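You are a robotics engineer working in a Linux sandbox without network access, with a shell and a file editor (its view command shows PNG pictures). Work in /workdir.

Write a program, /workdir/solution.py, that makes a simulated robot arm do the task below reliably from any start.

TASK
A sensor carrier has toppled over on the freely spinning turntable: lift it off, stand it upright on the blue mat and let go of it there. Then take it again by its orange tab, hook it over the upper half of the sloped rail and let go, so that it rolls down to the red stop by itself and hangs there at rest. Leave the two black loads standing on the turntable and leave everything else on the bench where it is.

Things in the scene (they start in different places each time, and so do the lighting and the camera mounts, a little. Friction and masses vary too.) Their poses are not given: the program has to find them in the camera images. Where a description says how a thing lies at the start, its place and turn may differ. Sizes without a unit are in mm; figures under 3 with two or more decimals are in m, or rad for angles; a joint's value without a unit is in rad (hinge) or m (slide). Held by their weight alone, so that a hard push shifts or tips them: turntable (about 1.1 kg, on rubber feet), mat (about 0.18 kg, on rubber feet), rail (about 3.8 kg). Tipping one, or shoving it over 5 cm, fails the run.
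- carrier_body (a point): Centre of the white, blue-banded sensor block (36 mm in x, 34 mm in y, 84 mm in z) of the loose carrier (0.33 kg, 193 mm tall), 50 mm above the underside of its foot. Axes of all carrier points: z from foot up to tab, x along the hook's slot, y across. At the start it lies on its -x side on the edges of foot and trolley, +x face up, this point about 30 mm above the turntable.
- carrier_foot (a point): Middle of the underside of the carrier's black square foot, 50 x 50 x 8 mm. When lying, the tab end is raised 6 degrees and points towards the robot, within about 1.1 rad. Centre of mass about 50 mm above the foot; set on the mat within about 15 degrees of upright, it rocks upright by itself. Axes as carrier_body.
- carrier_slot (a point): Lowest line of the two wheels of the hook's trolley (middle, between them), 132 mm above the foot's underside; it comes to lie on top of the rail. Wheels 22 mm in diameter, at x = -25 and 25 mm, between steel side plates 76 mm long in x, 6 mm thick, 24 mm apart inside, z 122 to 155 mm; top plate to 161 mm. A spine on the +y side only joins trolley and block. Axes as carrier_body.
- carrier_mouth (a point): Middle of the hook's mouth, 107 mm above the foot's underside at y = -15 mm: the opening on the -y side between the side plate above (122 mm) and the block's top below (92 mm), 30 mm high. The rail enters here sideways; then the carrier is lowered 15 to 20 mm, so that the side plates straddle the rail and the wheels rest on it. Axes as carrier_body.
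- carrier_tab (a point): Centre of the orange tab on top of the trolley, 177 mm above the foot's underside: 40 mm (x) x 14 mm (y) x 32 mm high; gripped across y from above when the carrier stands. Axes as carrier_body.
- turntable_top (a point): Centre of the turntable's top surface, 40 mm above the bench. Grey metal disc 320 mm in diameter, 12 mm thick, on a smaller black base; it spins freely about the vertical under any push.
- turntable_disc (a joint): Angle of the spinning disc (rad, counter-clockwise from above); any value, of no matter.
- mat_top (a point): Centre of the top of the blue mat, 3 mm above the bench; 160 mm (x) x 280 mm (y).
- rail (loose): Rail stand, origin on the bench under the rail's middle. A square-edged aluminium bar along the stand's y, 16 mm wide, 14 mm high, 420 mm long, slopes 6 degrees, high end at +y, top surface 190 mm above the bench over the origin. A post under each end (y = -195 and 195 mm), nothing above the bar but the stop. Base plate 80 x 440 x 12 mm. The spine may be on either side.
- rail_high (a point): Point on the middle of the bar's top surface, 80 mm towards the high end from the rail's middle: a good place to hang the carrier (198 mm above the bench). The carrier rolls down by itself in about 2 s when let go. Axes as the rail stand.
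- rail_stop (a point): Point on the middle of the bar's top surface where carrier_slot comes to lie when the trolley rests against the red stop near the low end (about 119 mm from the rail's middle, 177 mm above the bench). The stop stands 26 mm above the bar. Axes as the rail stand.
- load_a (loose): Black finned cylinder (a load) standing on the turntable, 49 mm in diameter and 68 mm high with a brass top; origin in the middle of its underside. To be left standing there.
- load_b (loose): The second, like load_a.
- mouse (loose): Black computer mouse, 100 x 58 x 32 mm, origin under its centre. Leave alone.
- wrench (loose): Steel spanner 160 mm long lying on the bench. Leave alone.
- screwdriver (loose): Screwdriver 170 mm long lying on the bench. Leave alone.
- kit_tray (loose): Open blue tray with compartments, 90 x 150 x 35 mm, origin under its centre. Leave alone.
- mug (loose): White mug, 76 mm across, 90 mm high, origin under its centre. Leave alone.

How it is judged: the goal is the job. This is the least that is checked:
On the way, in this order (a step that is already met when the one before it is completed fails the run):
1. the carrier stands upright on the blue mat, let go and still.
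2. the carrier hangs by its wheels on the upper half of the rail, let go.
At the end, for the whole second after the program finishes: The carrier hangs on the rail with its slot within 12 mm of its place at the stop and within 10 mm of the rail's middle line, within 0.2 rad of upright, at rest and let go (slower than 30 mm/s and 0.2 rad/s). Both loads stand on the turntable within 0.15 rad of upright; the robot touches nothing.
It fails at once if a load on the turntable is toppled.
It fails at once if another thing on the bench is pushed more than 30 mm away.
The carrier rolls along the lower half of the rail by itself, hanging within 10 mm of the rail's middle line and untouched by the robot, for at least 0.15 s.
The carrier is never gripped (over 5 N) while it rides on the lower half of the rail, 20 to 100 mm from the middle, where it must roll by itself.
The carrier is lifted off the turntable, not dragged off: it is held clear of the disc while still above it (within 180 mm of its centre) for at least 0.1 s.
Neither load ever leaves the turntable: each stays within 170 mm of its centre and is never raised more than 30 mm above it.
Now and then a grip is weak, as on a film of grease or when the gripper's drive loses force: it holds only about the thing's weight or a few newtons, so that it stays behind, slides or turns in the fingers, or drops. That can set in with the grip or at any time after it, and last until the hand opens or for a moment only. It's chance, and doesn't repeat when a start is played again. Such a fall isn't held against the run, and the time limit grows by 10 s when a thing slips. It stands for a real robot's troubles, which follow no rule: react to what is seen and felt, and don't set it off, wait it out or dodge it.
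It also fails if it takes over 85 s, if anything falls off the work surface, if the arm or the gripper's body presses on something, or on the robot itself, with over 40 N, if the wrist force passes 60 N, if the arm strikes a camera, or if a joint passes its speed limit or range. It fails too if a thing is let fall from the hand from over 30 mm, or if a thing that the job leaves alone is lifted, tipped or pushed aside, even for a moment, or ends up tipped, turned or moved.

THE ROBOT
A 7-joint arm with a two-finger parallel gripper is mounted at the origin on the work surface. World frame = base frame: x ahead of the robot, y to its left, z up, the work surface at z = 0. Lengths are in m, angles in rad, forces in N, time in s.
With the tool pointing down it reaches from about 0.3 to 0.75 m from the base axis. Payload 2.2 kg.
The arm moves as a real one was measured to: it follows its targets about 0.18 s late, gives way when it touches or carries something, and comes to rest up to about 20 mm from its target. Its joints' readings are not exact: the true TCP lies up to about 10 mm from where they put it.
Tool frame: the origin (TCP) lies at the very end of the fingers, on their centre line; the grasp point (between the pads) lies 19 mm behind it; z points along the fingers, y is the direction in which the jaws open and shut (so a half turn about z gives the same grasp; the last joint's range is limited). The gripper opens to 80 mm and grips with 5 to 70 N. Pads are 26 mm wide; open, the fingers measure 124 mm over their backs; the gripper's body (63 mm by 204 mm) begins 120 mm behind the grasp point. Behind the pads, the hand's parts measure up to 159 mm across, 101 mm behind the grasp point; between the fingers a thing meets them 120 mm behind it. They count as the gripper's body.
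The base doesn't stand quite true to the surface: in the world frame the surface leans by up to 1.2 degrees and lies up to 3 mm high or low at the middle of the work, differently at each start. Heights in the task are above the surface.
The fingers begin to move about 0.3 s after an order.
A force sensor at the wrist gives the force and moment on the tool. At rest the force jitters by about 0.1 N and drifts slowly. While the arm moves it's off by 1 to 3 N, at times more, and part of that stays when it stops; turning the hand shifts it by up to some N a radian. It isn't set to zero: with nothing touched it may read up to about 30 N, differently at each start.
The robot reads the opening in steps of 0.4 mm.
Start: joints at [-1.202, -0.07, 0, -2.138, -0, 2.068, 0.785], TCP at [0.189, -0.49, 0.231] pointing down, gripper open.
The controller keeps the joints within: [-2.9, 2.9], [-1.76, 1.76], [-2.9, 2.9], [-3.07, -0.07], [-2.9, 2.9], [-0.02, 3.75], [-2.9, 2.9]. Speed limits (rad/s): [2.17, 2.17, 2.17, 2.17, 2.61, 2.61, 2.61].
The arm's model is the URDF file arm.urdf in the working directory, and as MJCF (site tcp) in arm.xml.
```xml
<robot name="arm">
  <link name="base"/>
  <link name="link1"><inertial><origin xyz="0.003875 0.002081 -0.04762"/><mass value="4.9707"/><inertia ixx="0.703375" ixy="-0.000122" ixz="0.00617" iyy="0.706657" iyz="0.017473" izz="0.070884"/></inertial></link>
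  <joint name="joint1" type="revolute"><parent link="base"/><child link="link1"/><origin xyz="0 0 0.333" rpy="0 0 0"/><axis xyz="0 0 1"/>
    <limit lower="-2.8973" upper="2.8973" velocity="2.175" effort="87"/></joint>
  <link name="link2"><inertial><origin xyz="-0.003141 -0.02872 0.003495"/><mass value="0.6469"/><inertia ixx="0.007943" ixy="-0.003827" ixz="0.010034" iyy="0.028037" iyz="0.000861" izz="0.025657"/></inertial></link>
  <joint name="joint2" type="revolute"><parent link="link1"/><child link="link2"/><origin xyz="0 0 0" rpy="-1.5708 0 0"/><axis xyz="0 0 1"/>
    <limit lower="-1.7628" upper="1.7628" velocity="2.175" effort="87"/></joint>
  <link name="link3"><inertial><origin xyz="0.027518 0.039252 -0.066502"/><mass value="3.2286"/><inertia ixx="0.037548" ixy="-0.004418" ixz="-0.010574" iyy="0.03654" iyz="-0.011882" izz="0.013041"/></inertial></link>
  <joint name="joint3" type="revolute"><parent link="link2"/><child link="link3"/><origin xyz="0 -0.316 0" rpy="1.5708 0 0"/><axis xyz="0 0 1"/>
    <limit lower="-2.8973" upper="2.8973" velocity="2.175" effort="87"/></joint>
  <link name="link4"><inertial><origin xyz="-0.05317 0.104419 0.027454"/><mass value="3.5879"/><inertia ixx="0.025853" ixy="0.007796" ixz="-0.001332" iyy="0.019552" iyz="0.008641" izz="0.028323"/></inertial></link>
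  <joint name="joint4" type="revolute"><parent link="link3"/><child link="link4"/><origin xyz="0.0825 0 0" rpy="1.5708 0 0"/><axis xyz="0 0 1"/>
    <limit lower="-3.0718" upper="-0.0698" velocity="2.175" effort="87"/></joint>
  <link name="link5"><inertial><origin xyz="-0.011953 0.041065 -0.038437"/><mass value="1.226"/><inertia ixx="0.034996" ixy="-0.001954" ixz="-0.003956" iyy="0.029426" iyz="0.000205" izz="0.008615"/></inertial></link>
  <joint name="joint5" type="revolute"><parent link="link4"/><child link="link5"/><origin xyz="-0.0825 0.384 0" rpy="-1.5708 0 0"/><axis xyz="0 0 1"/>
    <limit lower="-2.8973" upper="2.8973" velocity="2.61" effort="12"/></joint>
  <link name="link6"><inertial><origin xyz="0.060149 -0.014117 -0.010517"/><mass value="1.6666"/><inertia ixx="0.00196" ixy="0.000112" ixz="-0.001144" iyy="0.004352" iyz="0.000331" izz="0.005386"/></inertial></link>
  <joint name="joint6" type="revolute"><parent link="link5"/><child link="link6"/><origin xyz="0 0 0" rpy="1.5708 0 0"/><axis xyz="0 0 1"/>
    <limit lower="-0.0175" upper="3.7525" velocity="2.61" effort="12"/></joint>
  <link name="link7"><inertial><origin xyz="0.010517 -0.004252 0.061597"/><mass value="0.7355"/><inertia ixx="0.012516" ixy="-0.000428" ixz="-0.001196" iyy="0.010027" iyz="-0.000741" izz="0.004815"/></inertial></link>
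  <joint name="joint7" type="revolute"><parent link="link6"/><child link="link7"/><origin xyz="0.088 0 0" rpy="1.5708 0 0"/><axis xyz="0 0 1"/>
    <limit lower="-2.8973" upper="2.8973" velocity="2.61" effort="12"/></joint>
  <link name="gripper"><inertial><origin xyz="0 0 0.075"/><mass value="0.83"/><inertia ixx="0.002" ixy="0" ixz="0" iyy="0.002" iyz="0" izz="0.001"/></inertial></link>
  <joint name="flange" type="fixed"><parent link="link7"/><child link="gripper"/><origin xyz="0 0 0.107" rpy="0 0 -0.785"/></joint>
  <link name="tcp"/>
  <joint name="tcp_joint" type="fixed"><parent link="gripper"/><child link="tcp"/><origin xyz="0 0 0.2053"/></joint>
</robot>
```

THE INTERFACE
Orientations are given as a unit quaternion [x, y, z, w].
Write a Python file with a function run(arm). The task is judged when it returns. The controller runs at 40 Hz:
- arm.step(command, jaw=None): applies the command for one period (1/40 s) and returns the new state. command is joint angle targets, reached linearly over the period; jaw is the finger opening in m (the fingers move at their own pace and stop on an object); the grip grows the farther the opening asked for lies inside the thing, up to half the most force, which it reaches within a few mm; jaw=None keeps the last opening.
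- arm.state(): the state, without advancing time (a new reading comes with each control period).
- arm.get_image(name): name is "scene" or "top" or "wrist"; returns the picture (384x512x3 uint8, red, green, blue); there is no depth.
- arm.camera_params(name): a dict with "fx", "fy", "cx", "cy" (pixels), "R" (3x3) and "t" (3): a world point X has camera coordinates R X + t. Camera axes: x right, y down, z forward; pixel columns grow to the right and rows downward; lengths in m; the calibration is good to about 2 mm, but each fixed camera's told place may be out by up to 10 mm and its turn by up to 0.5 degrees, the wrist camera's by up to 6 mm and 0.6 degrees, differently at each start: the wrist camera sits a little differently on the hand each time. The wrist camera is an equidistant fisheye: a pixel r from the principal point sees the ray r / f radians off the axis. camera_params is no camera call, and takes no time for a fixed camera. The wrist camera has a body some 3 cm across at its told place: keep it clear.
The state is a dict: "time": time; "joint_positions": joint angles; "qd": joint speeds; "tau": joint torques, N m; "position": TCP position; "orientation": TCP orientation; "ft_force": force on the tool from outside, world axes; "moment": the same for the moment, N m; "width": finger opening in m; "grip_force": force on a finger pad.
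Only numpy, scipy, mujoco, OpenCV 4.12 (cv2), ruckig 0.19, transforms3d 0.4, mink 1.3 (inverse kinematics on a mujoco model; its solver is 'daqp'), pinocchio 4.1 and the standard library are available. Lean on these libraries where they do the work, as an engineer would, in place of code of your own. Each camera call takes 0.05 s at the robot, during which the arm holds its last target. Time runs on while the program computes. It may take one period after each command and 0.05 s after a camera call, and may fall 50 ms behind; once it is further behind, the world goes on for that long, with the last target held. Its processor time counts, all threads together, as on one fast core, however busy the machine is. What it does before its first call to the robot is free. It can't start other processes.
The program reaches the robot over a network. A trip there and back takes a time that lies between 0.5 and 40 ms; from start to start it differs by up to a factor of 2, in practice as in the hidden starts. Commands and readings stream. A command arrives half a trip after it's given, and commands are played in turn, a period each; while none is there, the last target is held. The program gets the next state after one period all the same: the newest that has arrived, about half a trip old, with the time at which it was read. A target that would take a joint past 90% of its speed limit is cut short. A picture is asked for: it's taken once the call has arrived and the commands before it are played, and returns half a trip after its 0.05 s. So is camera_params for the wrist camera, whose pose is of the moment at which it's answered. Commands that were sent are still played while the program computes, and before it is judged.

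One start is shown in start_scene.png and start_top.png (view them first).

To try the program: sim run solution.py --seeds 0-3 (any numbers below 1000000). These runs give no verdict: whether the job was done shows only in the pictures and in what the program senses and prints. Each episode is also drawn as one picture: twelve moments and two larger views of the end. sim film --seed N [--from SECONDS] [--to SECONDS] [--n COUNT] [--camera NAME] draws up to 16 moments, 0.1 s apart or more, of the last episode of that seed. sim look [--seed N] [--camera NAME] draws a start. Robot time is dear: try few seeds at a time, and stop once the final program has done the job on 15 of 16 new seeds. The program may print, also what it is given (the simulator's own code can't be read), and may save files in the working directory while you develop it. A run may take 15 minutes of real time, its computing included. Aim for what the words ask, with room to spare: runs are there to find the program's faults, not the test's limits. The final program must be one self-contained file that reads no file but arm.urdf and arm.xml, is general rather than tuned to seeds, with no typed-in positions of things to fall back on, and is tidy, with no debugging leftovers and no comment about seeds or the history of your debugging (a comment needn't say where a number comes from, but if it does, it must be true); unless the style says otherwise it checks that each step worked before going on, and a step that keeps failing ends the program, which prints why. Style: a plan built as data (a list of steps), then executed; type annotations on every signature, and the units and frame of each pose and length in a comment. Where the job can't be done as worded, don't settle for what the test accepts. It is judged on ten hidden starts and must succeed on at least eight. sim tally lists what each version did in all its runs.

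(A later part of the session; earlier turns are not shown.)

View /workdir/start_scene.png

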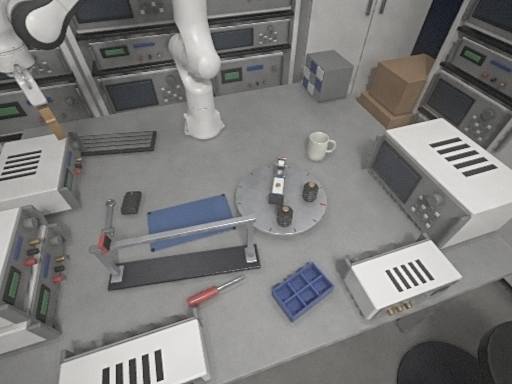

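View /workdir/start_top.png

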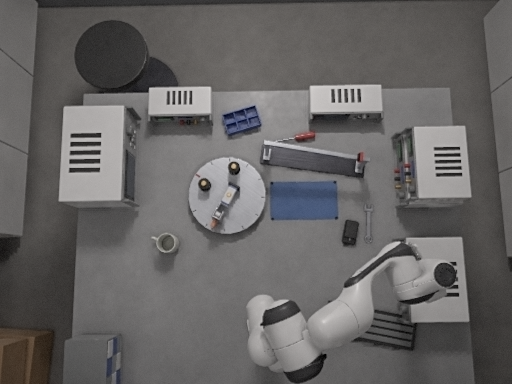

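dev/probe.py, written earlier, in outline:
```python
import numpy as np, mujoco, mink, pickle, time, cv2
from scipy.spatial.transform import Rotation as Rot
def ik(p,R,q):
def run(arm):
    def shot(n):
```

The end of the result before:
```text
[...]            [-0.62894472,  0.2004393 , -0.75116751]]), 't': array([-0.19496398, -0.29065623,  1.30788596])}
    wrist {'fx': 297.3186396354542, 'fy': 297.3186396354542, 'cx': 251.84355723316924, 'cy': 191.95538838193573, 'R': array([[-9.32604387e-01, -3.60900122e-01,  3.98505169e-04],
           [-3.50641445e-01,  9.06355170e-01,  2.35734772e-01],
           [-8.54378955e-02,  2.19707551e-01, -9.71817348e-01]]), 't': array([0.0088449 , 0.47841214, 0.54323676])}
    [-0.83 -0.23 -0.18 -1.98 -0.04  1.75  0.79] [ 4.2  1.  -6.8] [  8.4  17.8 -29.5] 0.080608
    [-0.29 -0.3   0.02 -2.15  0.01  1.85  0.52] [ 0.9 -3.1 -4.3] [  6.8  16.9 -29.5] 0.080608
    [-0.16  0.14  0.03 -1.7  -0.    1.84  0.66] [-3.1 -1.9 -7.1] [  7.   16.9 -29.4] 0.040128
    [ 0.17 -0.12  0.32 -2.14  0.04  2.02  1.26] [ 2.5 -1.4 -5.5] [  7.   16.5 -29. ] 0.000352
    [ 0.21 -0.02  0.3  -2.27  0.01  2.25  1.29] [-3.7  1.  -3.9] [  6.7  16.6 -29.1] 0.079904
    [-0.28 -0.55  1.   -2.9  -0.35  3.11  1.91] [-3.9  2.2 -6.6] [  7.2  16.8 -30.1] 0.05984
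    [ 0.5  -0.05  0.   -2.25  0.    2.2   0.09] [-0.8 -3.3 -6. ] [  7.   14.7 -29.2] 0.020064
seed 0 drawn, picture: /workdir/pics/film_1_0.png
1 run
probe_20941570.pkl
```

```bash
cd /workdir; cat > dev/v.py <<'E'
import pickle,glob,cv2,numpy as np
from scipy.spatial.transform import Rotation as Rot
np.set_printoptions(precision=4,suppress=True,linewidth=150)
log,shots=pickle.load(open(glob.glob('data/probe*')[0],'rb'))
W=[s for s in shots if s[0]=='wrist']
for n,im,c,s in W:
    R=Rot.from_quat(s['orientation']).as_matrix();p=s['position']
    C=-c['R'].T@c['t']; print(R.T@(C-p), (R.T@c['R'].T).ravel(), s['time'])
I=[cv2.resize(w[1][...,::-1],None,fx=1.5,fy=1.5,interpolation=cv2.INTER_CUBIC) for w in W[2:]]
cv2.imwrite('m.png',np.vstack([np.hstack(I[i:i+2]) for i in (0,2,4)]))
for i in range(0,len(log),6):
    c,s=log[i]; print(i,round(s['time'],3),(s['joint_positions']-c)*1000,s['ft_force'].round(1))
E
python dev/v.py
```

View /workdir/m.png

```text
[ 0.0688 -0.0093 -0.1858] [ 0.0004 -0.9726 -0.2326  1.      0.0003  0.0005 -0.0004 -0.2326  0.9726] 0.1667
[ 0.0688 -0.0093 -0.1858] [ 0.0004 -0.9726 -0.2326  1.      0.0003  0.0005 -0.0004 -0.2326  0.9726] 1.6833
[ 0.0688 -0.0093 -0.1858] [ 0.0004 -0.9726 -0.2326  1.      0.0003  0.0005 -0.0004 -0.2326  0.9726] 4.5417
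[ 0.0688 -0.0093 -0.1858] [ 0.0005 -0.9726 -0.2325  1.      0.0004  0.0005 -0.0004 -0.2325  0.9726] 6.8
[ 0.0688 -0.0093 -0.1858] [ 0.0005 -0.9726 -0.2326  1.      0.0004  0.0006 -0.0005 -0.2326  0.9726] 9.6667
[ 0.0688 -0.0093 -0.1858] [ 0.0004 -0.9726 -0.2325  1.      0.0003  0.0005 -0.0004 -0.2325  0.9726] 11.7333
[ 0.0688 -0.0093 -0.1858] [ 0.0004 -0.9726 -0.2326  1.      0.0003  0.0005 -0.0004 -0.2326  0.9726] 14.3
[ 0.0688 -0.0093 -0.1858] [ 0.0004 -0.9726 -0.2325  1.      0.0003  0.0005 -0.0004 -0.2325  0.9726] 17.1667
0 0.192 [ 0.0122  0.0108 -0.0303 -0.0489 -0.01    0.0639 -0.1089] [  8.9  17.5 -29.2]
6 0.342 [-9.0363  4.0684  4.3293 -4.6879  1.0037  7.8907 -0.065 ] [  8.6  17.6 -28.9]
12 0.492 [-45.2265  20.7737  22.5813 -21.5964   5.3052  40.4672  -0.1004] [  8.4  17.4 -29.2]
18 0.642 [-90.5596  47.1669  47.8875 -47.973   13.0431  93.0007  -0.3053] [  7.9  18.4 -30. ]
24 0.792 [-116.2765   64.9098   63.0045  -61.4866   22.6469  120.3001   -0.5293] [  7.5  17.8 -31.3]
30 0.942 [-116.3297   63.0251   66.2426  -59.7512   27.1639  117.0689   -0.6864] [  8.1  15.8 -30.8]
36 1.092 [-92.541   44.5607  57.3106 -49.2931  25.2072  92.3396  -0.7922] [  8.7  17.8 -28.6]
42 1.242 [-55.6456  19.5169  39.6656 -35.2161  20.8138  58.3751  -0.8335] [  8.   18.9 -28.6]
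48 1.392 [-25.0849   0.7335  22.8553 -24.5564  17.1005  32.5404  -0.9   ] [  8.6  18.9 -29. ]
54 1.542 [-16.4438  -2.7808  15.8156 -22.5059  15.9657  27.1473  -0.9158] [  8.6  17.7 -29.6]
60 1.758 [-16.3573  -2.8231  13.0737 -22.3763  15.6479  26.3996  -0.6972] [  8.6  17.6 -29.7]
66 1.908 [-24.2536  -1.7994   9.9134 -19.7804  14.8746  24.7526   3.4427] [  8.7  17.4 -29.5]
72 2.058 [-43.0779   1.3265   0.0369 -11.5434  12.5073  19.8207  16.4306] [  8.1  17.3 -29.3]
78 2.208 [-62.563    7.0152 -17.5408   3.3783   8.1402  10.873   37.3373] [  5.7  16.7 -29.1]
84 2.358 [-81.0911  14.9017 -32.4041  22.2594   2.086   -1.7556  54.7373] [  6.7  17.  -29.5]
90 2.508 [-95.1924  24.2812 -38.8434  38.0494  -5.2295 -16.7737  70.1143] [  6.2  15.2 -30.9]
96 2.658 [-99.4298  34.3549 -39.706   50.4631 -12.9034 -30.9979  81.5067] [  8.4  17.1 -29.4]
102 2.808 [-92.8825  43.6687 -36.344   57.387  -19.8751 -33.9127  86.5441] [  8.9  17.  -30.1]
108 2.958 [-76.8454  48.0972 -29.3161  56.8589 -21.8973 -31.6079  83.9358] [  7.4  17.6 -28.1]
114 3.108 [-53.6527  45.5354 -19.7391  49.6035 -21.5767 -27.8242  74.8022] [  9.5  19.6 -29.6]
120 3.258 [-28.0267  38.8327  -9.7552  38.744  -20.6828 -23.3119  61.3377] [  8.5  18.  -28.9]
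126 3.408 [ -6.3987  31.9427  -1.6467  28.06   -19.8083 -18.7736  46.5884] [  6.1  17.3 -28.8]
132 3.558 [  3.5964  27.7412   1.4742  21.4392 -19.3716 -15.9482  34.9839] [  7.1  16.8 -29.6]
138 3.708 [  3.9219  26.6156   1.4519  19.7794 -19.2635 -15.1234  28.9255] [  6.7  16.3 -29.5]
144 3.858 [  3.9068  26.6228   1.5095  19.6273 -19.3026 -14.964   27.3622] [  6.8  16.5 -29.4]
150 4.008 [  3.9316  26.6173   1.4347  19.6187 -19.236  -14.8845  27.0341] [  6.8  16.7 -29.4]
156 4.158 [  3.9424  26.6072   1.4527  19.6308 -19.2446 -14.9057  26.9756] [  6.8  16.5 -29.4]
162 4.308 [  3.927   26.6202   1.4874  19.6397 -19.2111 -14.8993  26.9147] [  6.9  16.7 -29.5]
168 4.458 [  3.9507  26.6199   1.4544  19.6304 -19.2469 -14.91    26.915 ] [  6.9  16.7 -29.4]
174 4.667 [  2.7021  22.4315   1.3517  15.3213 -19.1524 -14.7712  25.613 ] [  6.8  16.6 -29.5]
180 4.817 [ -6.3313  -9.5314   0.7345 -17.4786 -18.1454 -12.6366  15.515 ] [  6.8  16.7 -29.6]
186 4.967 [-23.0338 -78.1624  -0.7794 -88.2921 -15.394   -2.6478  -6.3819] [  6.4  16.4 -29.1]
192 5.117 [ -35.0351 -149.2937   -2.7824 -160.759   -12.0808    9.0684  -36.559 ] [  4.4  16.6 -29.9]
198 5.267 [ -37.6721 -179.0951   -4.7335 -191.4853   -9.0263   16.6079  -55.1163] [  7.3  14.4 -28.8]
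204 5.417 [ -30.7264 -159.5543   -5.0584 -177.1246   -6.7559   20.8623  -52.3416] [  6.3  17.7 -30.8]
210 5.567 [ -17.6036 -105.2366   -3.8459 -129.8732   -5.4805   22.209   -39.6527] [  6.7  15.8 -28.1]
216 5.717 [ -4.1179 -44.9019  -2.9328 -74.1679  -5.1712  22.4683 -26.0623] [  8.3  15.4 -28.6]
222 5.867 [  1.245  -12.9711  -2.849  -42.0968  -5.2013  22.4575 -20.6494] [  7.7  16.3 -29.6]
228 6.017 [  1.3797  -8.6069  -2.8393 -33.4313  -5.1525  22.5165 -20.5387] [  7.1  16.7 -29. ]
234 6.167 [  1.3418  -8.6397  -2.8388 -30.2458  -5.1946  22.5284 -20.4796] [  6.7  16.7 -29.1]
240 6.317 [  1.3293  -8.6355  -2.8437 -29.8857  -5.1804  22.4407 -20.4704] [  7.   16.8 -29.5]
246 6.467 [  1.3246  -8.6165  -2.8546 -29.9218  -5.1975  22.49   -20.3889] [  6.8  16.8 -29.4]
252 6.617 [  1.3454  -8.635   -2.8694 -29.8836  -5.1717  22.5047 -20.4699] [  6.9  16.8 -29.4]
258 6.825 [  1.3434  -8.6831  -2.8381 -29.8979  -5.1909  22.4917 -20.5053] [  7.   16.9 -29.4]
264 6.975 [ -1.359   -6.5684  -5.1241 -26.4145  -5.5598  21.0588 -25.1856] [  6.9  16.8 -29.4]
270 7.125 [-12.9667   2.8304 -14.6913 -10.6013  -7.2694  14.3707 -44.5872] [  6.5  16.5 -28.8]
276 7.275 [-30.497   22.2208 -28.5265  22.1334 -10.8039   0.5561 -73.3339] [  6.6  15.2 -29.9]
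282 7.425 [ -45.9976   51.2679  -41.8206   68.3806  -15.9407  -20.027  -100.1219] [  5.9  16.6 -28.1]
288 7.575 [ -55.6962   80.2187  -51.6621  108.6999  -19.3846  -43.9651 -119.4167] [  8.5  16.7 -31.1]
294 7.725 [ -58.7175   96.7501  -56.3428  130.719   -21.5784  -54.7396 -127.9445] [  6.1  18.1 -30.6]
300 7.875 [ -55.0043  100.7113  -54.9734  135.7544  -23.144   -57.1823 -124.3199] [  7.9  19.  -27.4]
306 8.025 [ -45.6801   94.9082  -47.7753  126.186   -23.7789  -54.2964 -109.1381] [  6.8  17.9 -31.3]
312 8.175 [-32.3514  81.9151 -36.2715 105.033  -23.4474 -46.9722 -85.4248] [  5.   19.  -28.8]
318 8.325 [-17.6417  64.5696 -22.6268  77.0842 -22.2535 -36.7553 -57.6235] [  6.5  15.3 -28.2]
324 8.475 [ -4.5431  46.6899  -9.9894  48.9919 -20.6681 -26.3319 -31.99  ] [  5.2  16.9 -28.8]
330 8.625 [  2.6045  33.543   -2.2549  28.9005 -19.2891 -18.7232 -16.4178] [  6.4  16.  -29.9]
336 8.775 [  3.0295  29.0544  -1.3076  21.8902 -18.7145 -15.8102 -14.2122] [  7.2  16.8 -29.3]
342 8.925 [  3.0379  28.9092  -1.288   21.163  -18.6285 -14.968  -13.9901] [  6.8  16.8 -29.1]
348 9.075 [  3.0045  28.9684  -1.3028  21.1126 -18.648  -14.8474 -13.9404] [  6.8  16.6 -29.1]
354 9.225 [  3.0228  28.9551  -1.2571  21.1121 -18.6249 -14.8086 -13.9168] [  6.8  16.5 -29.3]
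360 9.375 [  3.0692  28.8655  -1.2915  21.0724 -18.6348 -14.767  -13.9309] [  7.   16.6 -29.1]
366 9.525 [  3.0061  28.966   -1.279   21.1169 -18.6252 -14.8238 -13.9163] [  7.   16.5 -29.2]
372 9.742 [  2.9199  28.5202  -1.173   21.6211 -18.4749 -15.6546 -14.0112] [  6.7  16.6 -29.1]
378 9.892 [  0.449   20.7823   0.4945  30.9601 -15.7911 -32.0834 -16.0439] [  6.5  16.5 -29. ]
384 10.042 [ -6.0962   0.6036   4.8073  47.7031  -8.8394 -64.5472 -20.619 ] [  6.8  17.4 -29. ]
390 10.192 [-15.1407 -25.6169  10.827   54.1899   0.8566 -89.4236 -26.292 ] [  6.2  18.1 -28.2]
396 10.342 [-22.471  -35.2832  16.5138  48.1147   9.9268 -89.0558 -30.1426] [  6.7  15.9 -29.9]
402 10.492 [-22.498  -21.7982  17.7993  32.0167  15.539  -62.3637 -30.3696] [  7.6  15.6 -29.5]
408 10.642 [-18.0129  -0.1234  14.9458  13.2595  16.9786 -27.6676 -28.9414] [  7.6  14.8 -29.9]
414 10.792 [-15.5558  10.1348  13.0606   4.9426  17.0194 -12.3139 -28.1999] [  6.1  16.1 -29.4]
420 10.942 [-14.9651  10.3188  12.7076   4.6306  16.9714 -11.1002 -27.948 ] [  6.9  16.6 -29.1]
426 11.092 [-14.7179  10.3334  12.7084   4.6543  16.9719 -10.8413 -27.773 ] [  6.8  16.8 -29.1]
432 11.242 [-14.722   10.3094  12.6211   4.6108  16.9802 -10.8312 -27.7322] [  6.8  16.8 -29.2]
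438 11.392 [-14.6568  10.3111  12.6511   4.6191  16.9979 -10.7953 -27.7294] [  6.7  16.7 -29. ]
444 11.542 [-14.6799  10.3234  12.6606   4.6188  16.9403 -10.8172 -27.7591] [  6.8  16.7 -29.2]
450 11.758 [-14.676   10.3272  12.604    4.64    16.9944 -10.8234 -27.7432] [  6.8  16.8 -29.1]
456 11.908 [ -8.3254  17.3466   3.3094  12.9212  21.6618 -21.9965 -35.8928] [  6.9  16.7 -29. ]
462 12.058 [ 20.0403  48.6174 -37.6271  48.8697  39.1939 -64.0662 -66.7522] [  6.9  16.9 -29.7]
468 12.208 [  70.2079  104.9399 -103.4293  107.3957   60.3765 -120.1527 -107.7376] [  7.7  15.5 -28.9]
474 12.358 [ 108.7538  159.0015 -153.1128  161.4476   78.0732 -170.0656 -142.4724] [  8.4  18.  -30.4]
480 12.508 [ 129.8477  190.6154 -180.7743  194.6853   87.719  -201.5259 -163.5349] [  6.9  18.9 -30.1]
486 12.658 [ 133.7128  194.5809 -182.8034  198.3205   86.7876 -205.1324 -164.0253] [  7.4  16.3 -28.7]
492 12.808 [ 119.9849  174.1275 -158.2606  170.7334   75.6457 -178.5026 -143.344 ] [  6.2  17.7 -29.2]
498 12.958 [  90.3815  135.6424 -113.545   119.7211   57.4945 -128.3401 -108.3048] [  7.   16.6 -28.7]
504 13.108 [ 53.5534  88.8158 -62.4722  62.0923  37.8705 -70.6005 -70.1462] [  6.8  17.5 -30.8]
510 13.258 [ 25.7756  49.7651 -24.7087  20.2253  24.9999 -29.2885 -43.2915] [  6.6  16.8 -30.7]
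516 13.408 [ 17.3254  33.1519 -13.1799   7.6656  23.1563 -19.2789 -37.2326] [  7.3  16.7 -30.4]
522 13.558 [ 16.3304  30.6949 -12.5232   7.4389  23.1303 -19.0251 -37.2011] [  7.   17.  -30.2]
528 13.708 [ 15.8456  30.7157 -12.5573   7.4315  23.1262 -18.8679 -37.1946] [  7.1  16.8 -30.1]
534 13.858 [ 15.7804  30.7376 -12.5872   7.4179  23.1063 -18.8894 -37.1849] [  7.1  16.8 -30.2]
540 14.008 [ 15.8086  30.7197 -12.5362   7.4259  23.1265 -18.8597 -37.231 ] [  7.1  16.9 -30.1]
546 14.158 [ 15.8055  30.75   -12.5294   7.4248  23.1617 -18.8577 -37.2009] [  7.2  16.8 -30.1]
552 14.375 [ 15.2729  30.3782 -11.8958   7.0307  22.8787 -18.2167 -35.9789] [  7.2  16.8 -30.1]
558 14.525 [ 3.307  22.5195  3.5381 -2.9772 17.5809 -4.3273 -8.0203] [  7.1  16.8 -30. ]
564 14.675 [-34.5685  -2.0906  51.9742 -34.2511   0.8219  39.7009  79.7509] [  6.9  16.8 -30.6]
570 14.825 [-88.6645 -46.8075 116.9972 -81.7527 -29.5057 110.1714 194.6162] [  5.6  16.9 -30.8]
576 14.975 [-128.6725 -103.8273  168.0963 -123.9376  -64.0827  155.6896  297.1888] [  6.   17.1 -30.7]
582 15.125 [-151.5844 -145.9735  204.8826 -153.3234  -73.129   179.743   362.0115] [  6.   17.1 -30. ]
588 15.275 [-162.0709 -165.1605  220.2212 -168.5465  -74.0563  188.568   387.7427] [  6.9  16.5 -30.1]
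594 15.425 [-160.0936 -161.9596  211.6779 -168.7374  -71.3664  183.0889  373.9715] [  8.   16.3 -28.7]
600 15.575 [-143.887  -139.3797  182.0106 -153.7336  -64.5143  164.2454  324.7845] [  6.5  13.9 -28.7]
606 15.725 [-114.3181 -103.5702  137.8408 -125.7599  -53.4518  133.962   249.4869] [  8.9  15.  -28.7]
612 15.875 [-76.6975 -63.5948  88.2978 -90.1858 -39.7966  96.4597 162.8558] [  8.1  14.7 -30. ]
618 16.025 [-40.8382 -29.7406  44.5308 -56.0462 -27.3853  60.5175  85.3452] [  7.5  13.9 -29.4]
624 16.175 [-19.3991 -11.0479  20.6019 -35.2829 -21.3827  39.6122  42.6666] [  7.1  14.6 -29.3]
630 16.325 [-13.1682  -7.581   15.492  -29.8323 -20.9849  34.0708  32.8587] [  7.   14.5 -29. ]
636 16.475 [-11.6375  -7.6176  15.0239 -28.8389 -21.0329  32.9087  31.1676] [  6.8  14.7 -29.1]
642 16.625 [-11.5621  -7.6177  14.9187 -28.7887 -21.0193  32.7504  30.5409] [  7.   14.7 -29.3]
648 16.775 [-11.5105  -7.6001  14.7498 -28.8241 -20.9548  32.7405  30.2782] [  6.9  14.7 -29.2]
654 16.925 [-11.4888  -7.5736  14.6799 -28.8007 -20.9962  32.7704  30.2262] [  7.   14.6 -29.2]
660 17.075 [-11.5196  -7.6493  14.7428 -28.8539 -20.9718  32.7238  30.2314] [  6.9  14.7 -29.3]
```

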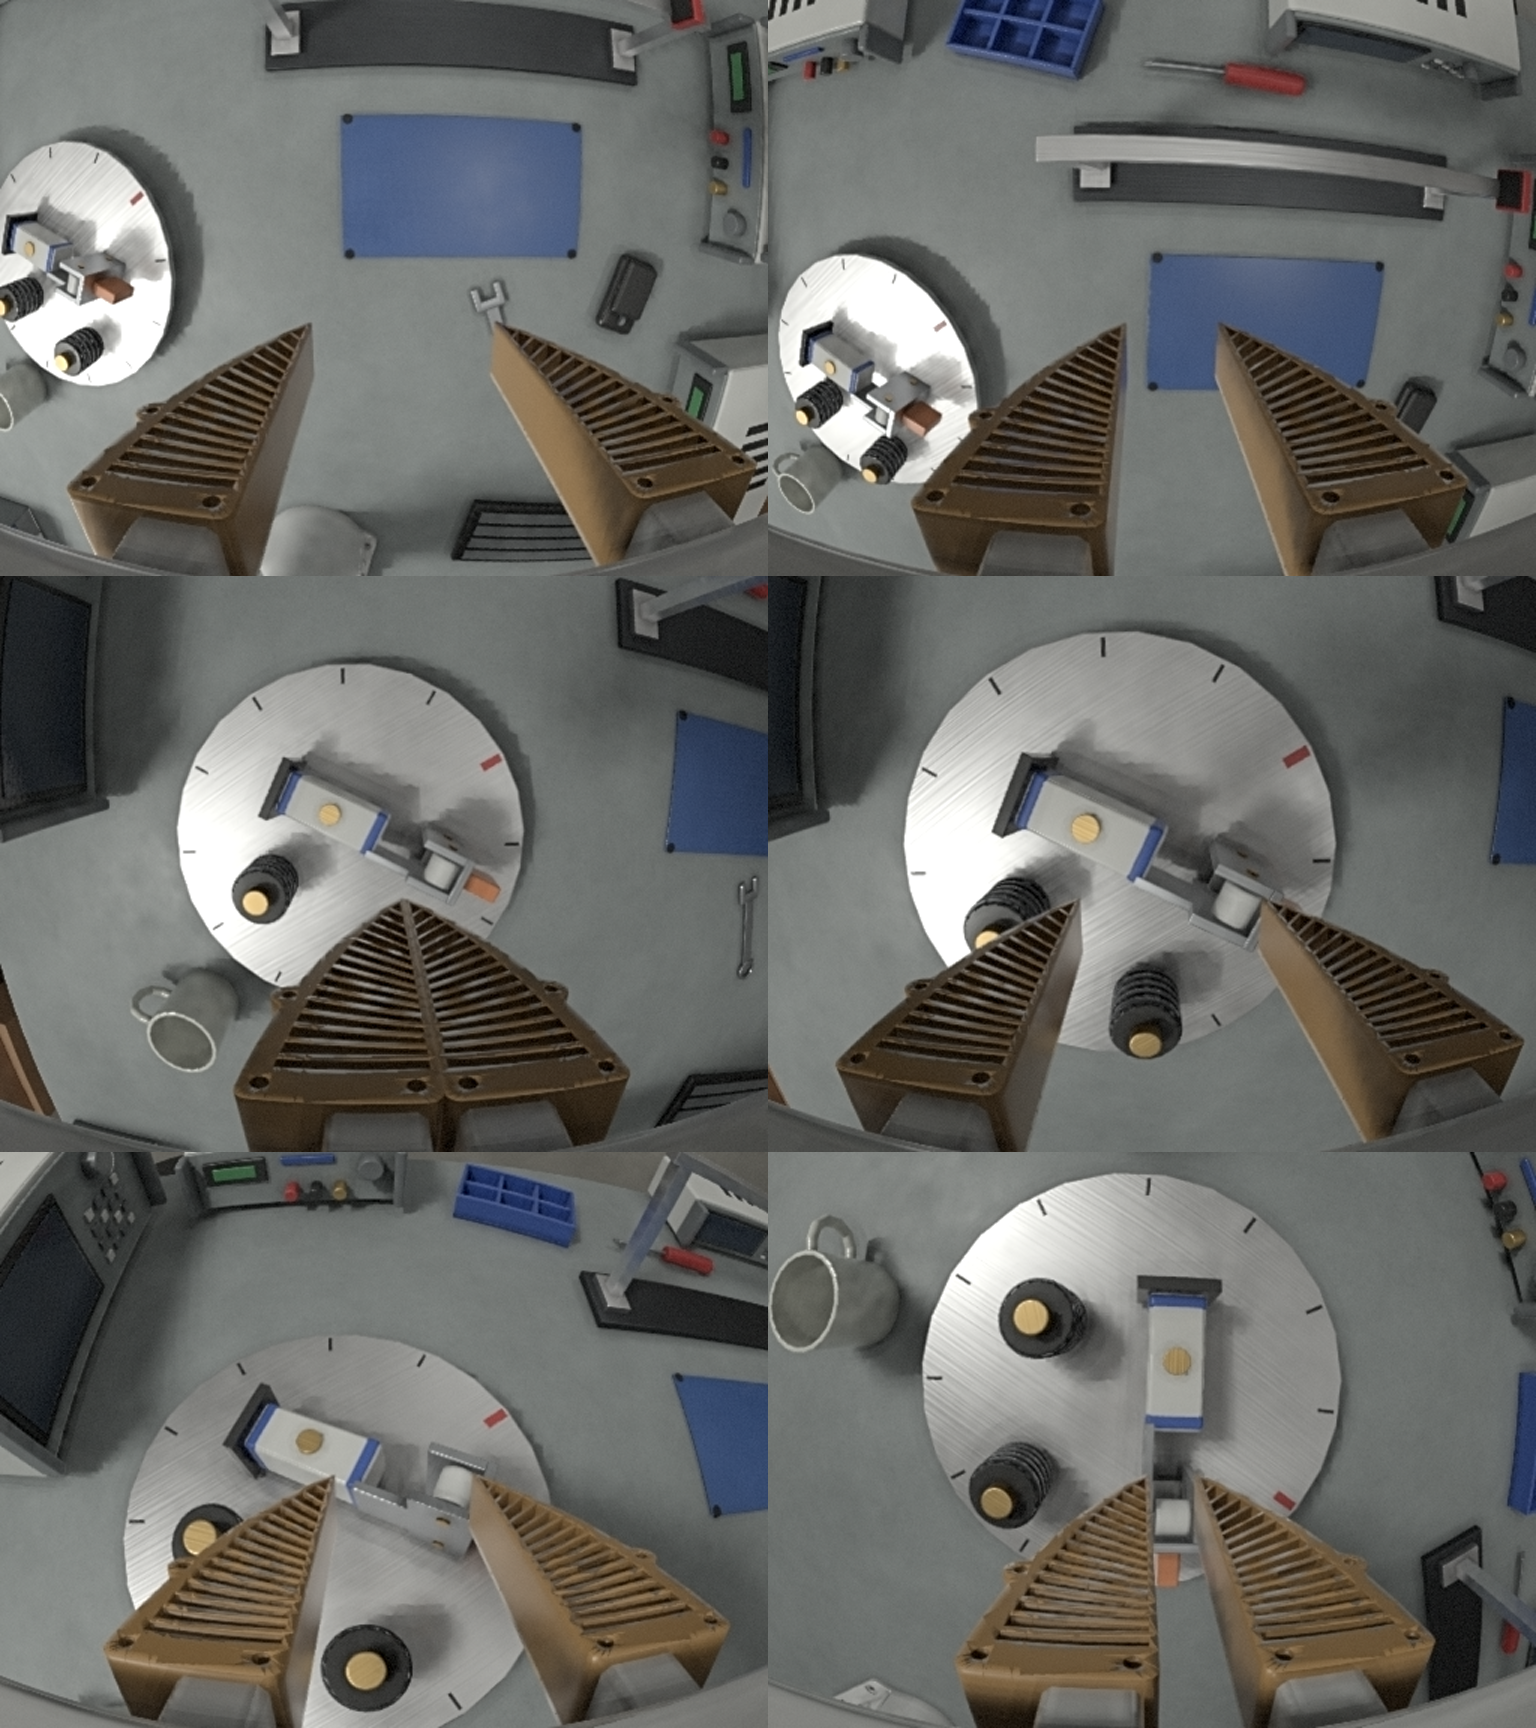

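```bash
cd /workdir; cat > dev/v2.py <<'E'
import pickle,glob,cv2,numpy as np
log,shots=pickle.load(open(glob.glob('data/probe*')[0],'rb'))
W=[s[1][...,::-1] for s in shots if s[0]=='wrist']
def z(im,x,y,w,h,k): return cv2.resize(im[y:y+h,x:x+w],None,fx=k,fy=k,interpolation=cv2.INTER_CUBIC)
cv2.imwrite('m.png',np.vstack([np.hstack([z(W[5],140,105,210,160,4),z(W[6],130,135,210,160,4)]),np.hstack([z(W[4],160,105,210,160,4),z(W[2],170,190,210,160,4)]),np.hstack([z(W[3],160,60,210,160,4),z(W[3],302,60,210,160,4)])]))
E
python dev/v2.py
cat > dev/ident.py <<'E'
import pickle,glob,numpy as np,mujoco
np.set_printoptions(precision=3,suppress=True,linewidth=150)
log,shots=pickle.load(open(glob.glob('data/probe*')[0],'rb'))
m=mujoco.MjModel.from_xml_path('arm.xml');d=mujoco.MjData(m)
t=np.array([s['time'] for c,s in log]);C=np.array([c for c,s in log]);Q=np.array([s['joint_positions'] for c,s in log]);V=np.array([s['qd'] for c,s in log]);T=np.array([s['tau'] for c,s in log])
A=np.gradient(V,t,axis=0)
G=[];JJ=[];MA=[]
for q,v,a in zip(Q,V,A):
    d.qpos[:]=q;d.qvel[:]=v;mujoco.mj_forward(m,d);G.append(d.qfrc_bias.copy());J=np.zeros((6,7));mujoco.mj_jac(m,d,J[:3],J[3:],d.xpos[-1],m.nbody-1);JJ.append(J)
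    r=np.zeros(7);mujoco.mj_mulM(m,d,r,a);MA.append(r)
G=np.array(G);MA=np.array(MA)
print((T-G-MA)[::25])
for dl in (0,1,2,3):
    E=np.roll(C,dl,0)-Q
    X=[];Y=[]
    for i in range(5,len(t)):
        J=JJ[i];e=E[i];v=V[i]
        cols=[np.diag(e),(J[:3].T@J[:3]@e)[:,None],(J[3:].T@J[3:]@e)[:,None],-np.diag(v),-(J[:3].T@J[:3]@v)[:,None],-(J[3:].T@J[3:]@v)[:,None],np.eye(7)]
        X.append(np.hstack(cols));Y.append(T[i]-G[i])
    X=np.vstack(X);Y=np.hstack(Y);p=np.linalg.lstsq(X,Y,rcond=None)[0];print(dl,p,np.std((X@p-Y).reshape(-1,7),0))
E
python dev/ident.py
```

View /workdir/m.png

```text
[[-0.083 -0.164 -0.114  0.605 -0.017  0.135  0.016]
 [ 0.681 -2.454 -0.673  2.768 -0.737 -0.45  -0.051]
 [ 0.402 -1.964 -0.79   2.374 -0.748 -0.528 -0.006]
 [ 0.602 -0.426  0.201  0.941 -0.481 -0.503 -0.58 ]
 [ 0.825 -2.094  0.881  0.368  0.959  0.635 -0.617]
 [ 0.211 -2.167  0.208  0.328  0.904  0.588 -0.518]
 [-0.314 -2.175 -0.47   0.418  0.897  0.595 -0.537]
 [-0.26  -2.121 -0.415  0.438  0.873  0.575 -0.508]
 [ 0.246  0.06   0.266  2.442  0.764  0.595  0.513]
 [-0.635 -0.266 -0.352  2.261  0.405 -0.109  0.503]
 [-0.292 -1.113 -0.043  2.293  0.406 -0.159  0.524]
 [ 0.343 -1.286  0.534  0.833  0.749 -0.213  0.507]
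 [ 0.695 -2.729  0.916  0.269  0.97   0.589  0.458]
 [ 0.209 -2.543  0.257  0.344  0.936  0.579  0.506]
 [-0.575 -2.395 -0.583  0.367  0.909  0.576  0.536]
 [-0.513 -2.401 -0.499  0.311  0.955  0.616  0.523]
 [ 0.259 -0.001 -1.089  0.071 -0.409  0.573  0.547]
 [ 0.261 -1.355 -1.012  0.784 -0.637  0.613  0.478]
 [ 0.217 -1.342 -1.049  0.723 -0.62   0.582  0.514]
 [-1.249 -2.663  0.489  0.157 -0.832  0.763  0.535]
 [-0.934 -1.797  0.107  0.028 -0.735  0.802  0.498]
 [-0.977 -1.482 -0.082  0.065 -0.617  0.717  0.504]
 [-0.907 -1.513 -0.067  0.075 -0.658  0.732  0.451]
 [ 0.762  0.61  -1.384  2.058  0.998 -0.422 -0.611]
 [ 0.322 -0.008 -1.282  2.2    0.876 -0.546 -0.559]
 [ 0.196 -0.432 -1.006  2.088  0.825 -0.586 -0.472]
 [ 0.155 -0.812 -1.131  2.146  0.759 -0.611 -0.504]]
0 [ 26.354  23.424  25.735  17.476  36.069  18.455   9.235 211.503   7.188   4.266   4.943   4.56    4.054   5.278   2.721   1.556  29.633   1.295
  -0.301  -0.479  -0.439   0.517   0.072   0.125   0.063] [0.204 0.307 0.191 0.366 0.126 0.197 0.172]
1 [ 32.061  25.393  32.416  20.925  36.193  21.173  10.176 258.939   9.409   4.71    5.3     5.254   4.819   4.545   2.749   1.533  31.572   1.535
  -0.273  -0.316  -0.399   0.402   0.055   0.098   0.041] [0.154 0.247 0.155 0.291 0.082 0.14  0.118]
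2 [ 37.205  27.4    40.357  24.346  35.765  23.25   10.379 315.694  12.074   4.782   5.645   5.817   5.446   3.706   2.526   1.344  32.469   1.728
  -0.239  -0.128  -0.349   0.27    0.038   0.067   0.02 ] [0.127 0.22  0.126 0.224 0.043 0.084 0.06 ]
3 [ 40.414  29.718  48.214  27.028  35.139  24.572   9.845 375.33   14.623   4.323   5.992   5.958   5.745   2.836   2.088   1.04   31.07    1.765
  -0.203   0.065  -0.294   0.143   0.024   0.036   0.005] [0.178 0.264 0.143 0.221 0.027 0.057 0.028]
```

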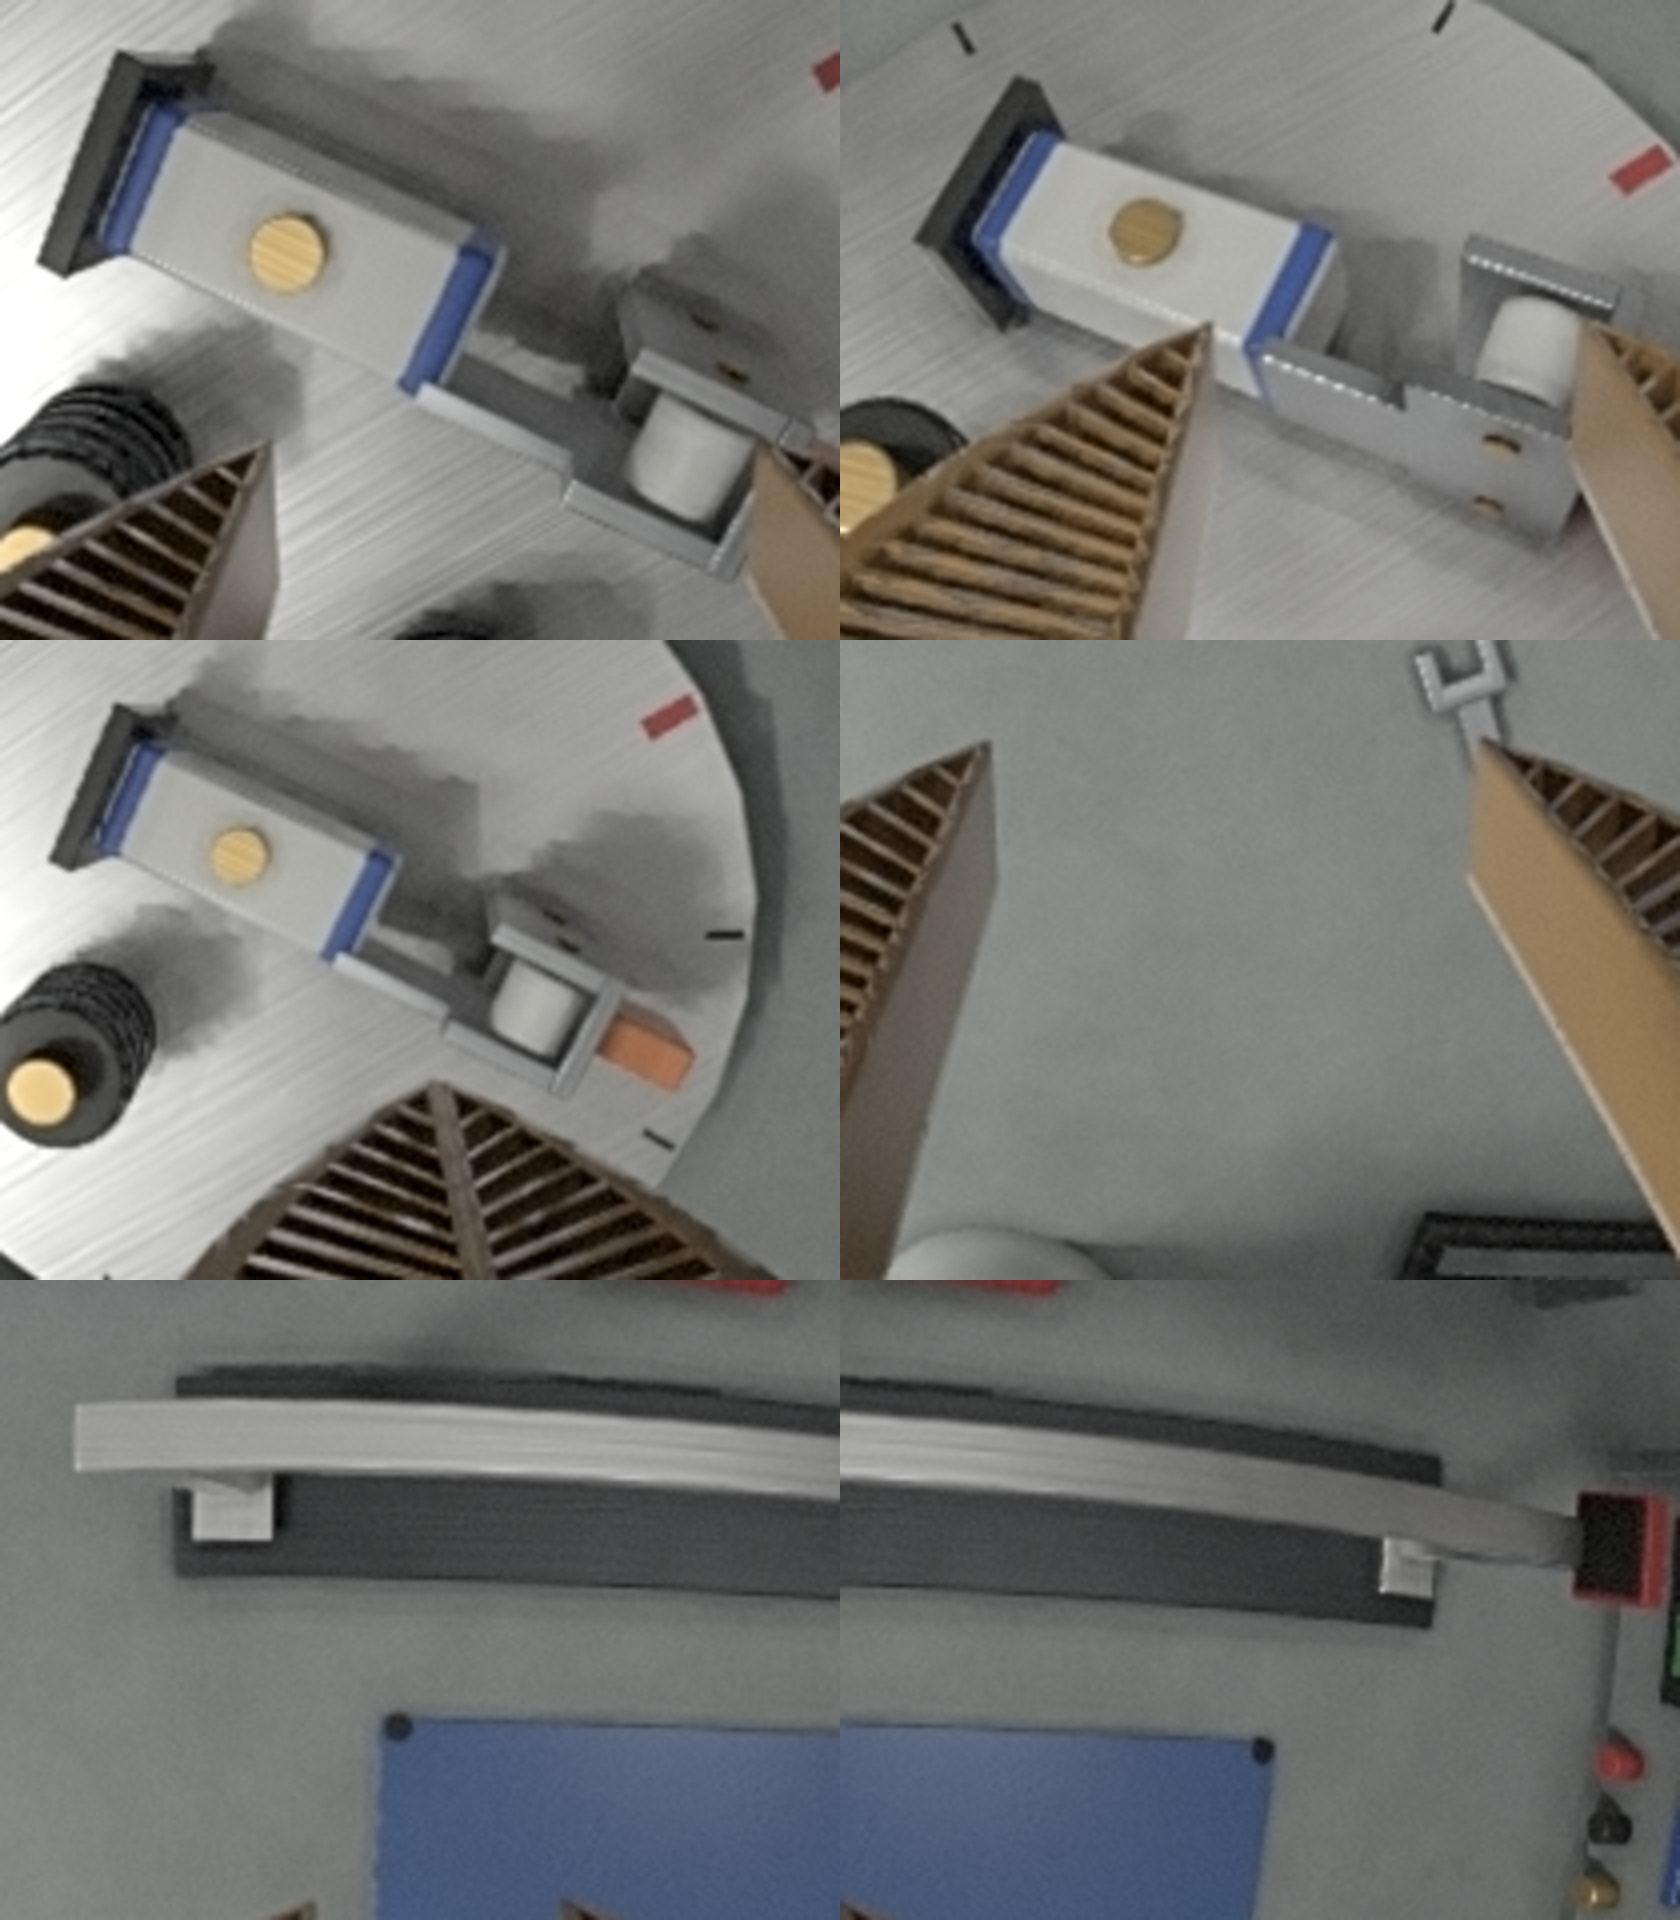

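```bash
cd /workdir; cat > dev/fake.py <<'E'
import numpy as np,mujoco,collections
KQ=np.array([40,30,50,25,35,25,10.]);KX=np.array([400]*3+[15]*3);DQ=np.array([4,6,5,5,3,2,1.]);DX=np.array([37]*3+[2]*3)
class Fake:
    def __init__(s,q,fr=1,delay=2,F=np.array([.6,1.1,.7,1.0,.82,.6,.53])):
        s.m=mujoco.MjModel.from_xml_path('arm.xml');s.m.opt.timestep=.0025;s.m.dof_frictionloss[:]=F*fr;s.m.opt.noslip_iterations=5
        s.m.dof_solref[:]=[.005,1];s.m.dof_solimp[:]=[.99,.999,.001,.5,2]
        s.d=mujoco.MjData(s.m);s.d.qpos[:]=q;s.buf=collections.deque([np.array(q)]*(delay+1));s.off=np.array([0,1.3,0,-1.3,0,0,0]);s.last=np.array(q)
    def step(s,c):
        s.buf.append(np.array(c));s.buf.popleft();c=s.buf[0];m,d=s.m,s.d
        for i in range(10):
            mujoco.mj_step1(m,d);J=np.zeros((6,7));mujoco.mj_jac(m,d,J[:3],J[3:],d.xpos[-1],m.nbody-1)
            e=s.last+(c-s.last)*(i+1)/10-d.qpos
            d.qfrc_applied[:]=d.qfrc_bias+KQ*e+J.T@(KX*(J@e))-DQ*d.qvel-J.T@(DX*(J@d.qvel))+s.off
            mujoco.mj_step2(m,d)
        s.last=c;return d.qpos.copy()
E
cat > dev/tune.py <<'E'
import sys;sys.path.insert(0,'dev')
from fake import *
import pickle,glob
np.set_printoptions(precision=1,suppress=True,linewidth=150)
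log,shots=pickle.load(open(glob.glob('data/probe*')[0],'rb'))
for dl in (1,2,3):
    f=Fake(log[0][0],delay=dl);E=np.array([f.step(c)-s['joint_positions'] for c,s in log]);print(dl,E.std(0)*1e3,E.mean(0)*1e3)
import probe
m=probe.m;d=mujoco.MjData(m)
def fk(q):
    d.qpos[:]=q;mujoco.mj_kinematics(m,d);mujoco.mj_comPos(m,d);J=np.zeros((6,7));mujoco.mj_jac(m,d,J[:3],J[3:],d.xpos[-1],m.nbody-1);return d.site_xpos[0].copy(),J
D=np.diag([1.,-1,-1]);q0=log[0][0]
P=[([.5,.2,.2],2),([.5,.2,.1],1),([.5,.2,.2],1),([.65,0,.26],2),([.7,0,.26],1),([.7,0,.243],.8),([.697,0,.243],.4)]
Qs=[q0]
for p,T in P:Qs.append(probe.ik(p,D,Qs[-1]))
F=np.array([.6,1.1,.7,1.0,.82,.6,.53])
for kp,ki,kf,ks in [(0,3,0,0),(0,3,.8,0),(.7,4,.8,0),(1,6,.8,0),(1.5,6,.8,0),(.5,3,.8,.004),(1,4,.8,.004),(1,4,.8,.002)]:
  for fr,dl in [(1,2),(.6,3),(1.4,1)]:
    f=Fake(q0,fr,dl);I=np.zeros(7);q=q0;hist=[q0]*5;out=[];mx=[];o2=[]
    for a,b,(p,T) in zip(Qs,Qs[1:],P):
        N=int(T*40);w=0
        for i in range(N+24):
            u=min(1,(i+1)/N);u=u**3*(10-15*u+6*u*u);r=a+(b-a)*u;v=(r-hist[-1])*40;hist.append(r)
            e=hist[-4]-q;I+=ki*e/40*(1/(1+(abs(v).max()/.3)**2));_,J=fk(r)
            K=np.diag(KQ)+J.T@(KX[:,None]*J);Dm=np.diag(DQ)+J.T@(DX[:,None]*J)
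            q=f.step(r+np.linalg.solve(K,Dm@v+kf*F*np.tanh(v/.01+(e/ks if ks else 0)))+kp*e+I)
            w=max(w,np.linalg.norm(fk(q)[0]-fk(hist[-3])[0]))
            if i==N+8:o2.append(np.linalg.norm(fk(q)[0]-fk(r)[0]))
        out.append(np.linalg.norm(fk(q)[0]-fk(r)[0]));mx.append(w)
    print(kp,ki,kf,ks,fr,dl,np.array(o2)*1e3,np.array(out)*1e3,np.array(mx)*1e3)
E
python dev/tune.py
```

```text
1 [17.4 14.4 21.2 15.8  5.6 17.6 23.5] [ 4.5  0.1 -1.1 -2.8  1.4  2.4 -3.8]
2 [11.4  9.8 14.   9.5  2.9 10.3 12.6] [ 2.   0.1 -1.2 -2.6  1.4  2.1 -2.8]
3 [5.7 6.6 6.9 3.6 1.2 4.  2.8] [-0.6  0.1 -1.2 -2.4  1.4  1.9 -1.8]
0 3 0 0 1 2 [7.  5.6 6.5 0.6 2.9 1.4 1. ] [5.2 5.4 3.6 0.4 2.2 1.3 0.7] [14.5 14.1 12.5  4.7  5.1  5.9  1.4]
0 3 0 0 0.6 3 [5.6 5.8 7.  1.  2.6 2.6 1.3] [4.8 6.  5.9 1.5 2.4 0.2 0.5] [24.1 15.6 15.3  7.7  7.9  4.8  2. ]
0 3 0 0 1.4 1 [6.9 5.1 6.  3.9 2.7 2.5 0.7] [5.  5.2 2.1 1.3 2.7 1.9 0.3] [21.1 10.5  9.7  6.8  5.1  7.4  2.9]
0 3 0.8 0 1 2 [8.  4.9 6.1 2.1 2.2 2.2 1.8] [5.1 6.1 6.4 2.1 2.5 1.6 2.6] [16.4 11.3 11.7  6.   6.   3.4  2.6]
0 3 0.8 0 0.6 3 [7.1 3.6 4.4 2.  3.6 1.9 1.7] [6.1 8.5 8.5 2.7 2.3 1.8 1.7] [21.7 13.1 13.3  8.5  6.5  3.5  1.9]
0 3 0.8 0 1.4 1 [8.5 5.2 6.9 4.4 2.9 2.6 2.2] [5.8 6.7 5.9 1.6 2.1 0.9 3.1] [23.1 11.8 11.4  8.   4.9  3.4  3.1]
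0.7 4 0.8 0 1 2 [3.8 5.4 5.4 0.9 1.8 2.  2.3] [2.1 0.2 0.3 0.3 1.6 1.4 1.2] [9.6 7.7 7.9 2.9 4.1 3.4 2.4]
0.7 4 0.8 0 0.6 3 [6.2 5.7 6.1 1.5 3.  1.9 2.7] [1.4 4.  3.6 0.6 3.  0.6 1.7] [14.1  9.4  9.9  3.8  5.5  3.4  2.7]
0.7 4 0.8 0 1.4 1 [3.8 3.3 4.1 2.6 1.6 1.8 1.3] [3.6 3.5 1.6 1.6 1.2 0.5 1.4] [13.7  7.4  7.1  3.8  2.8  3.3  2.4]
1 6 0.8 0 1 2 [2.9 5.2 5.1 1.  1.5 1.8 2.7] [1.1 1.6 1.7 0.7 1.2 0.9 0.5] [8.8 7.  6.9 2.1 3.5 2.3 2.7]
1 6 0.8 0 0.6 3 [5.9 8.3 9.3 2.2 3.  3.1 1.4] [1.5 5.2 6.6 0.7 1.8 1.6 0.7] [12.2  9.1 10.5  7.3  4.4  4.7  2. ]
1 6 0.8 0 1.4 1 [4.3 2.7 3.2 2.  1.3 1.1 1.4] [1.3 1.4 0.5 0.9 0.9 0.4 1.3] [11.4  6.5  6.1  2.9  2.8  2.9  2.5]
1.5 6 0.8 0 1 2 [4.  0.5 0.9 1.2 0.9 1.3 1.3] [0.5 1.  0.3 0.9 1.1 0.6 1.2] [9.1 6.1 5.8 3.3 5.5 2.4 3.2]
1.5 6 0.8 0 0.6 3 [   7.9   21.7   25.9  864.8 1041.3  562.5  627.7] [   7.8   67.5  472.3  906.4 1111.4 1415.   435.3] [  16.4   67.5  472.3 1526.8 1646.6 1428.8 1689.9]
1.5 6 0.8 0 1.4 1 [3.5 1.8 1.3 1.7 0.7 1.  2.1] [1.6 1.8 0.9 1.  0.7 0.9 1.4] [9.3 5.3 4.7 2.3 2.1 3.4 3.8]
0.5 3 0.8 0.004 1 2 [4.4 4.9 5.2 0.4 2.1 1.3 1.3] [1.9 1.  1.2 0.3 0.7 1.  0.9] [10.7  8.4  8.   3.4  4.1  2.8  2.1]
0.5 3 0.8 0.004 0.6 3 [7.2 6.4 6.1 2.2 3.1 1.8 1.4] [2.4 3.1 3.3 1.2 1.6 0.3 0.5] [15.8 10.4 11.1  5.   4.7  3.1  1.6]
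0.5 3 0.8 0.004 1.4 1 [3.2 3.9 3.9 2.4 1.3 1.  1. ] [3.1 1.8 0.6 1.9 1.1 0.6 1. ] [15.6  7.4  6.8  2.7  3.1  3.5  1.8]
1 4 0.8 0.004 1 2 [2.3 4.1 4.1 0.8 1.  0.9 1.4] [1.6 0.3 0.2 0.6 0.5 0.6 1. ] [8.5 6.3 6.2 2.1 3.4 1.5 2. ]
1 4 0.8 0.004 0.6 3 [ 5.1  8.9 11.1  2.8  3.3  2.7  1.1] [0.6 6.6 7.9 0.4 2.  1.  0.6] [12.6  9.  11.9  9.5  5.1  3.9  1.6]
1 4 0.8 0.004 1.4 1 [3.2 2.7 2.2 2.1 1.  1.1 1.4] [2.7 1.2 0.5 1.3 0.9 1.  0.6] [11.5  5.9  5.1  2.4  2.4  3.5  2.7]
1 4 0.8 0.002 1 2 [2.3 3.9 3.8 0.8 1.3 0.8 0.8] [1.2 0.9 0.9 0.7 0.6 0.6 0.8] [8.5 6.1 6.3 2.4 3.2 1.5 1.9]
1 4 0.8 0.002 0.6 3 [ 4.8  9.6 10.7  3.9  3.8  3.3  4.2] [1.1 5.2 6.2 2.1 2.4 1.7 3.5] [12.6  9.6 11.7  8.8  7.3  4.5  4.5]
1 4 0.8 0.002 1.4 1 [3.1 2.3 1.9 2.  1.  1.2 1.1] [2.4 0.9 0.4 1.1 0.9 1.1 0.5] [11.5  5.5  5.   2.2  2.5  3.6  3. ]
```

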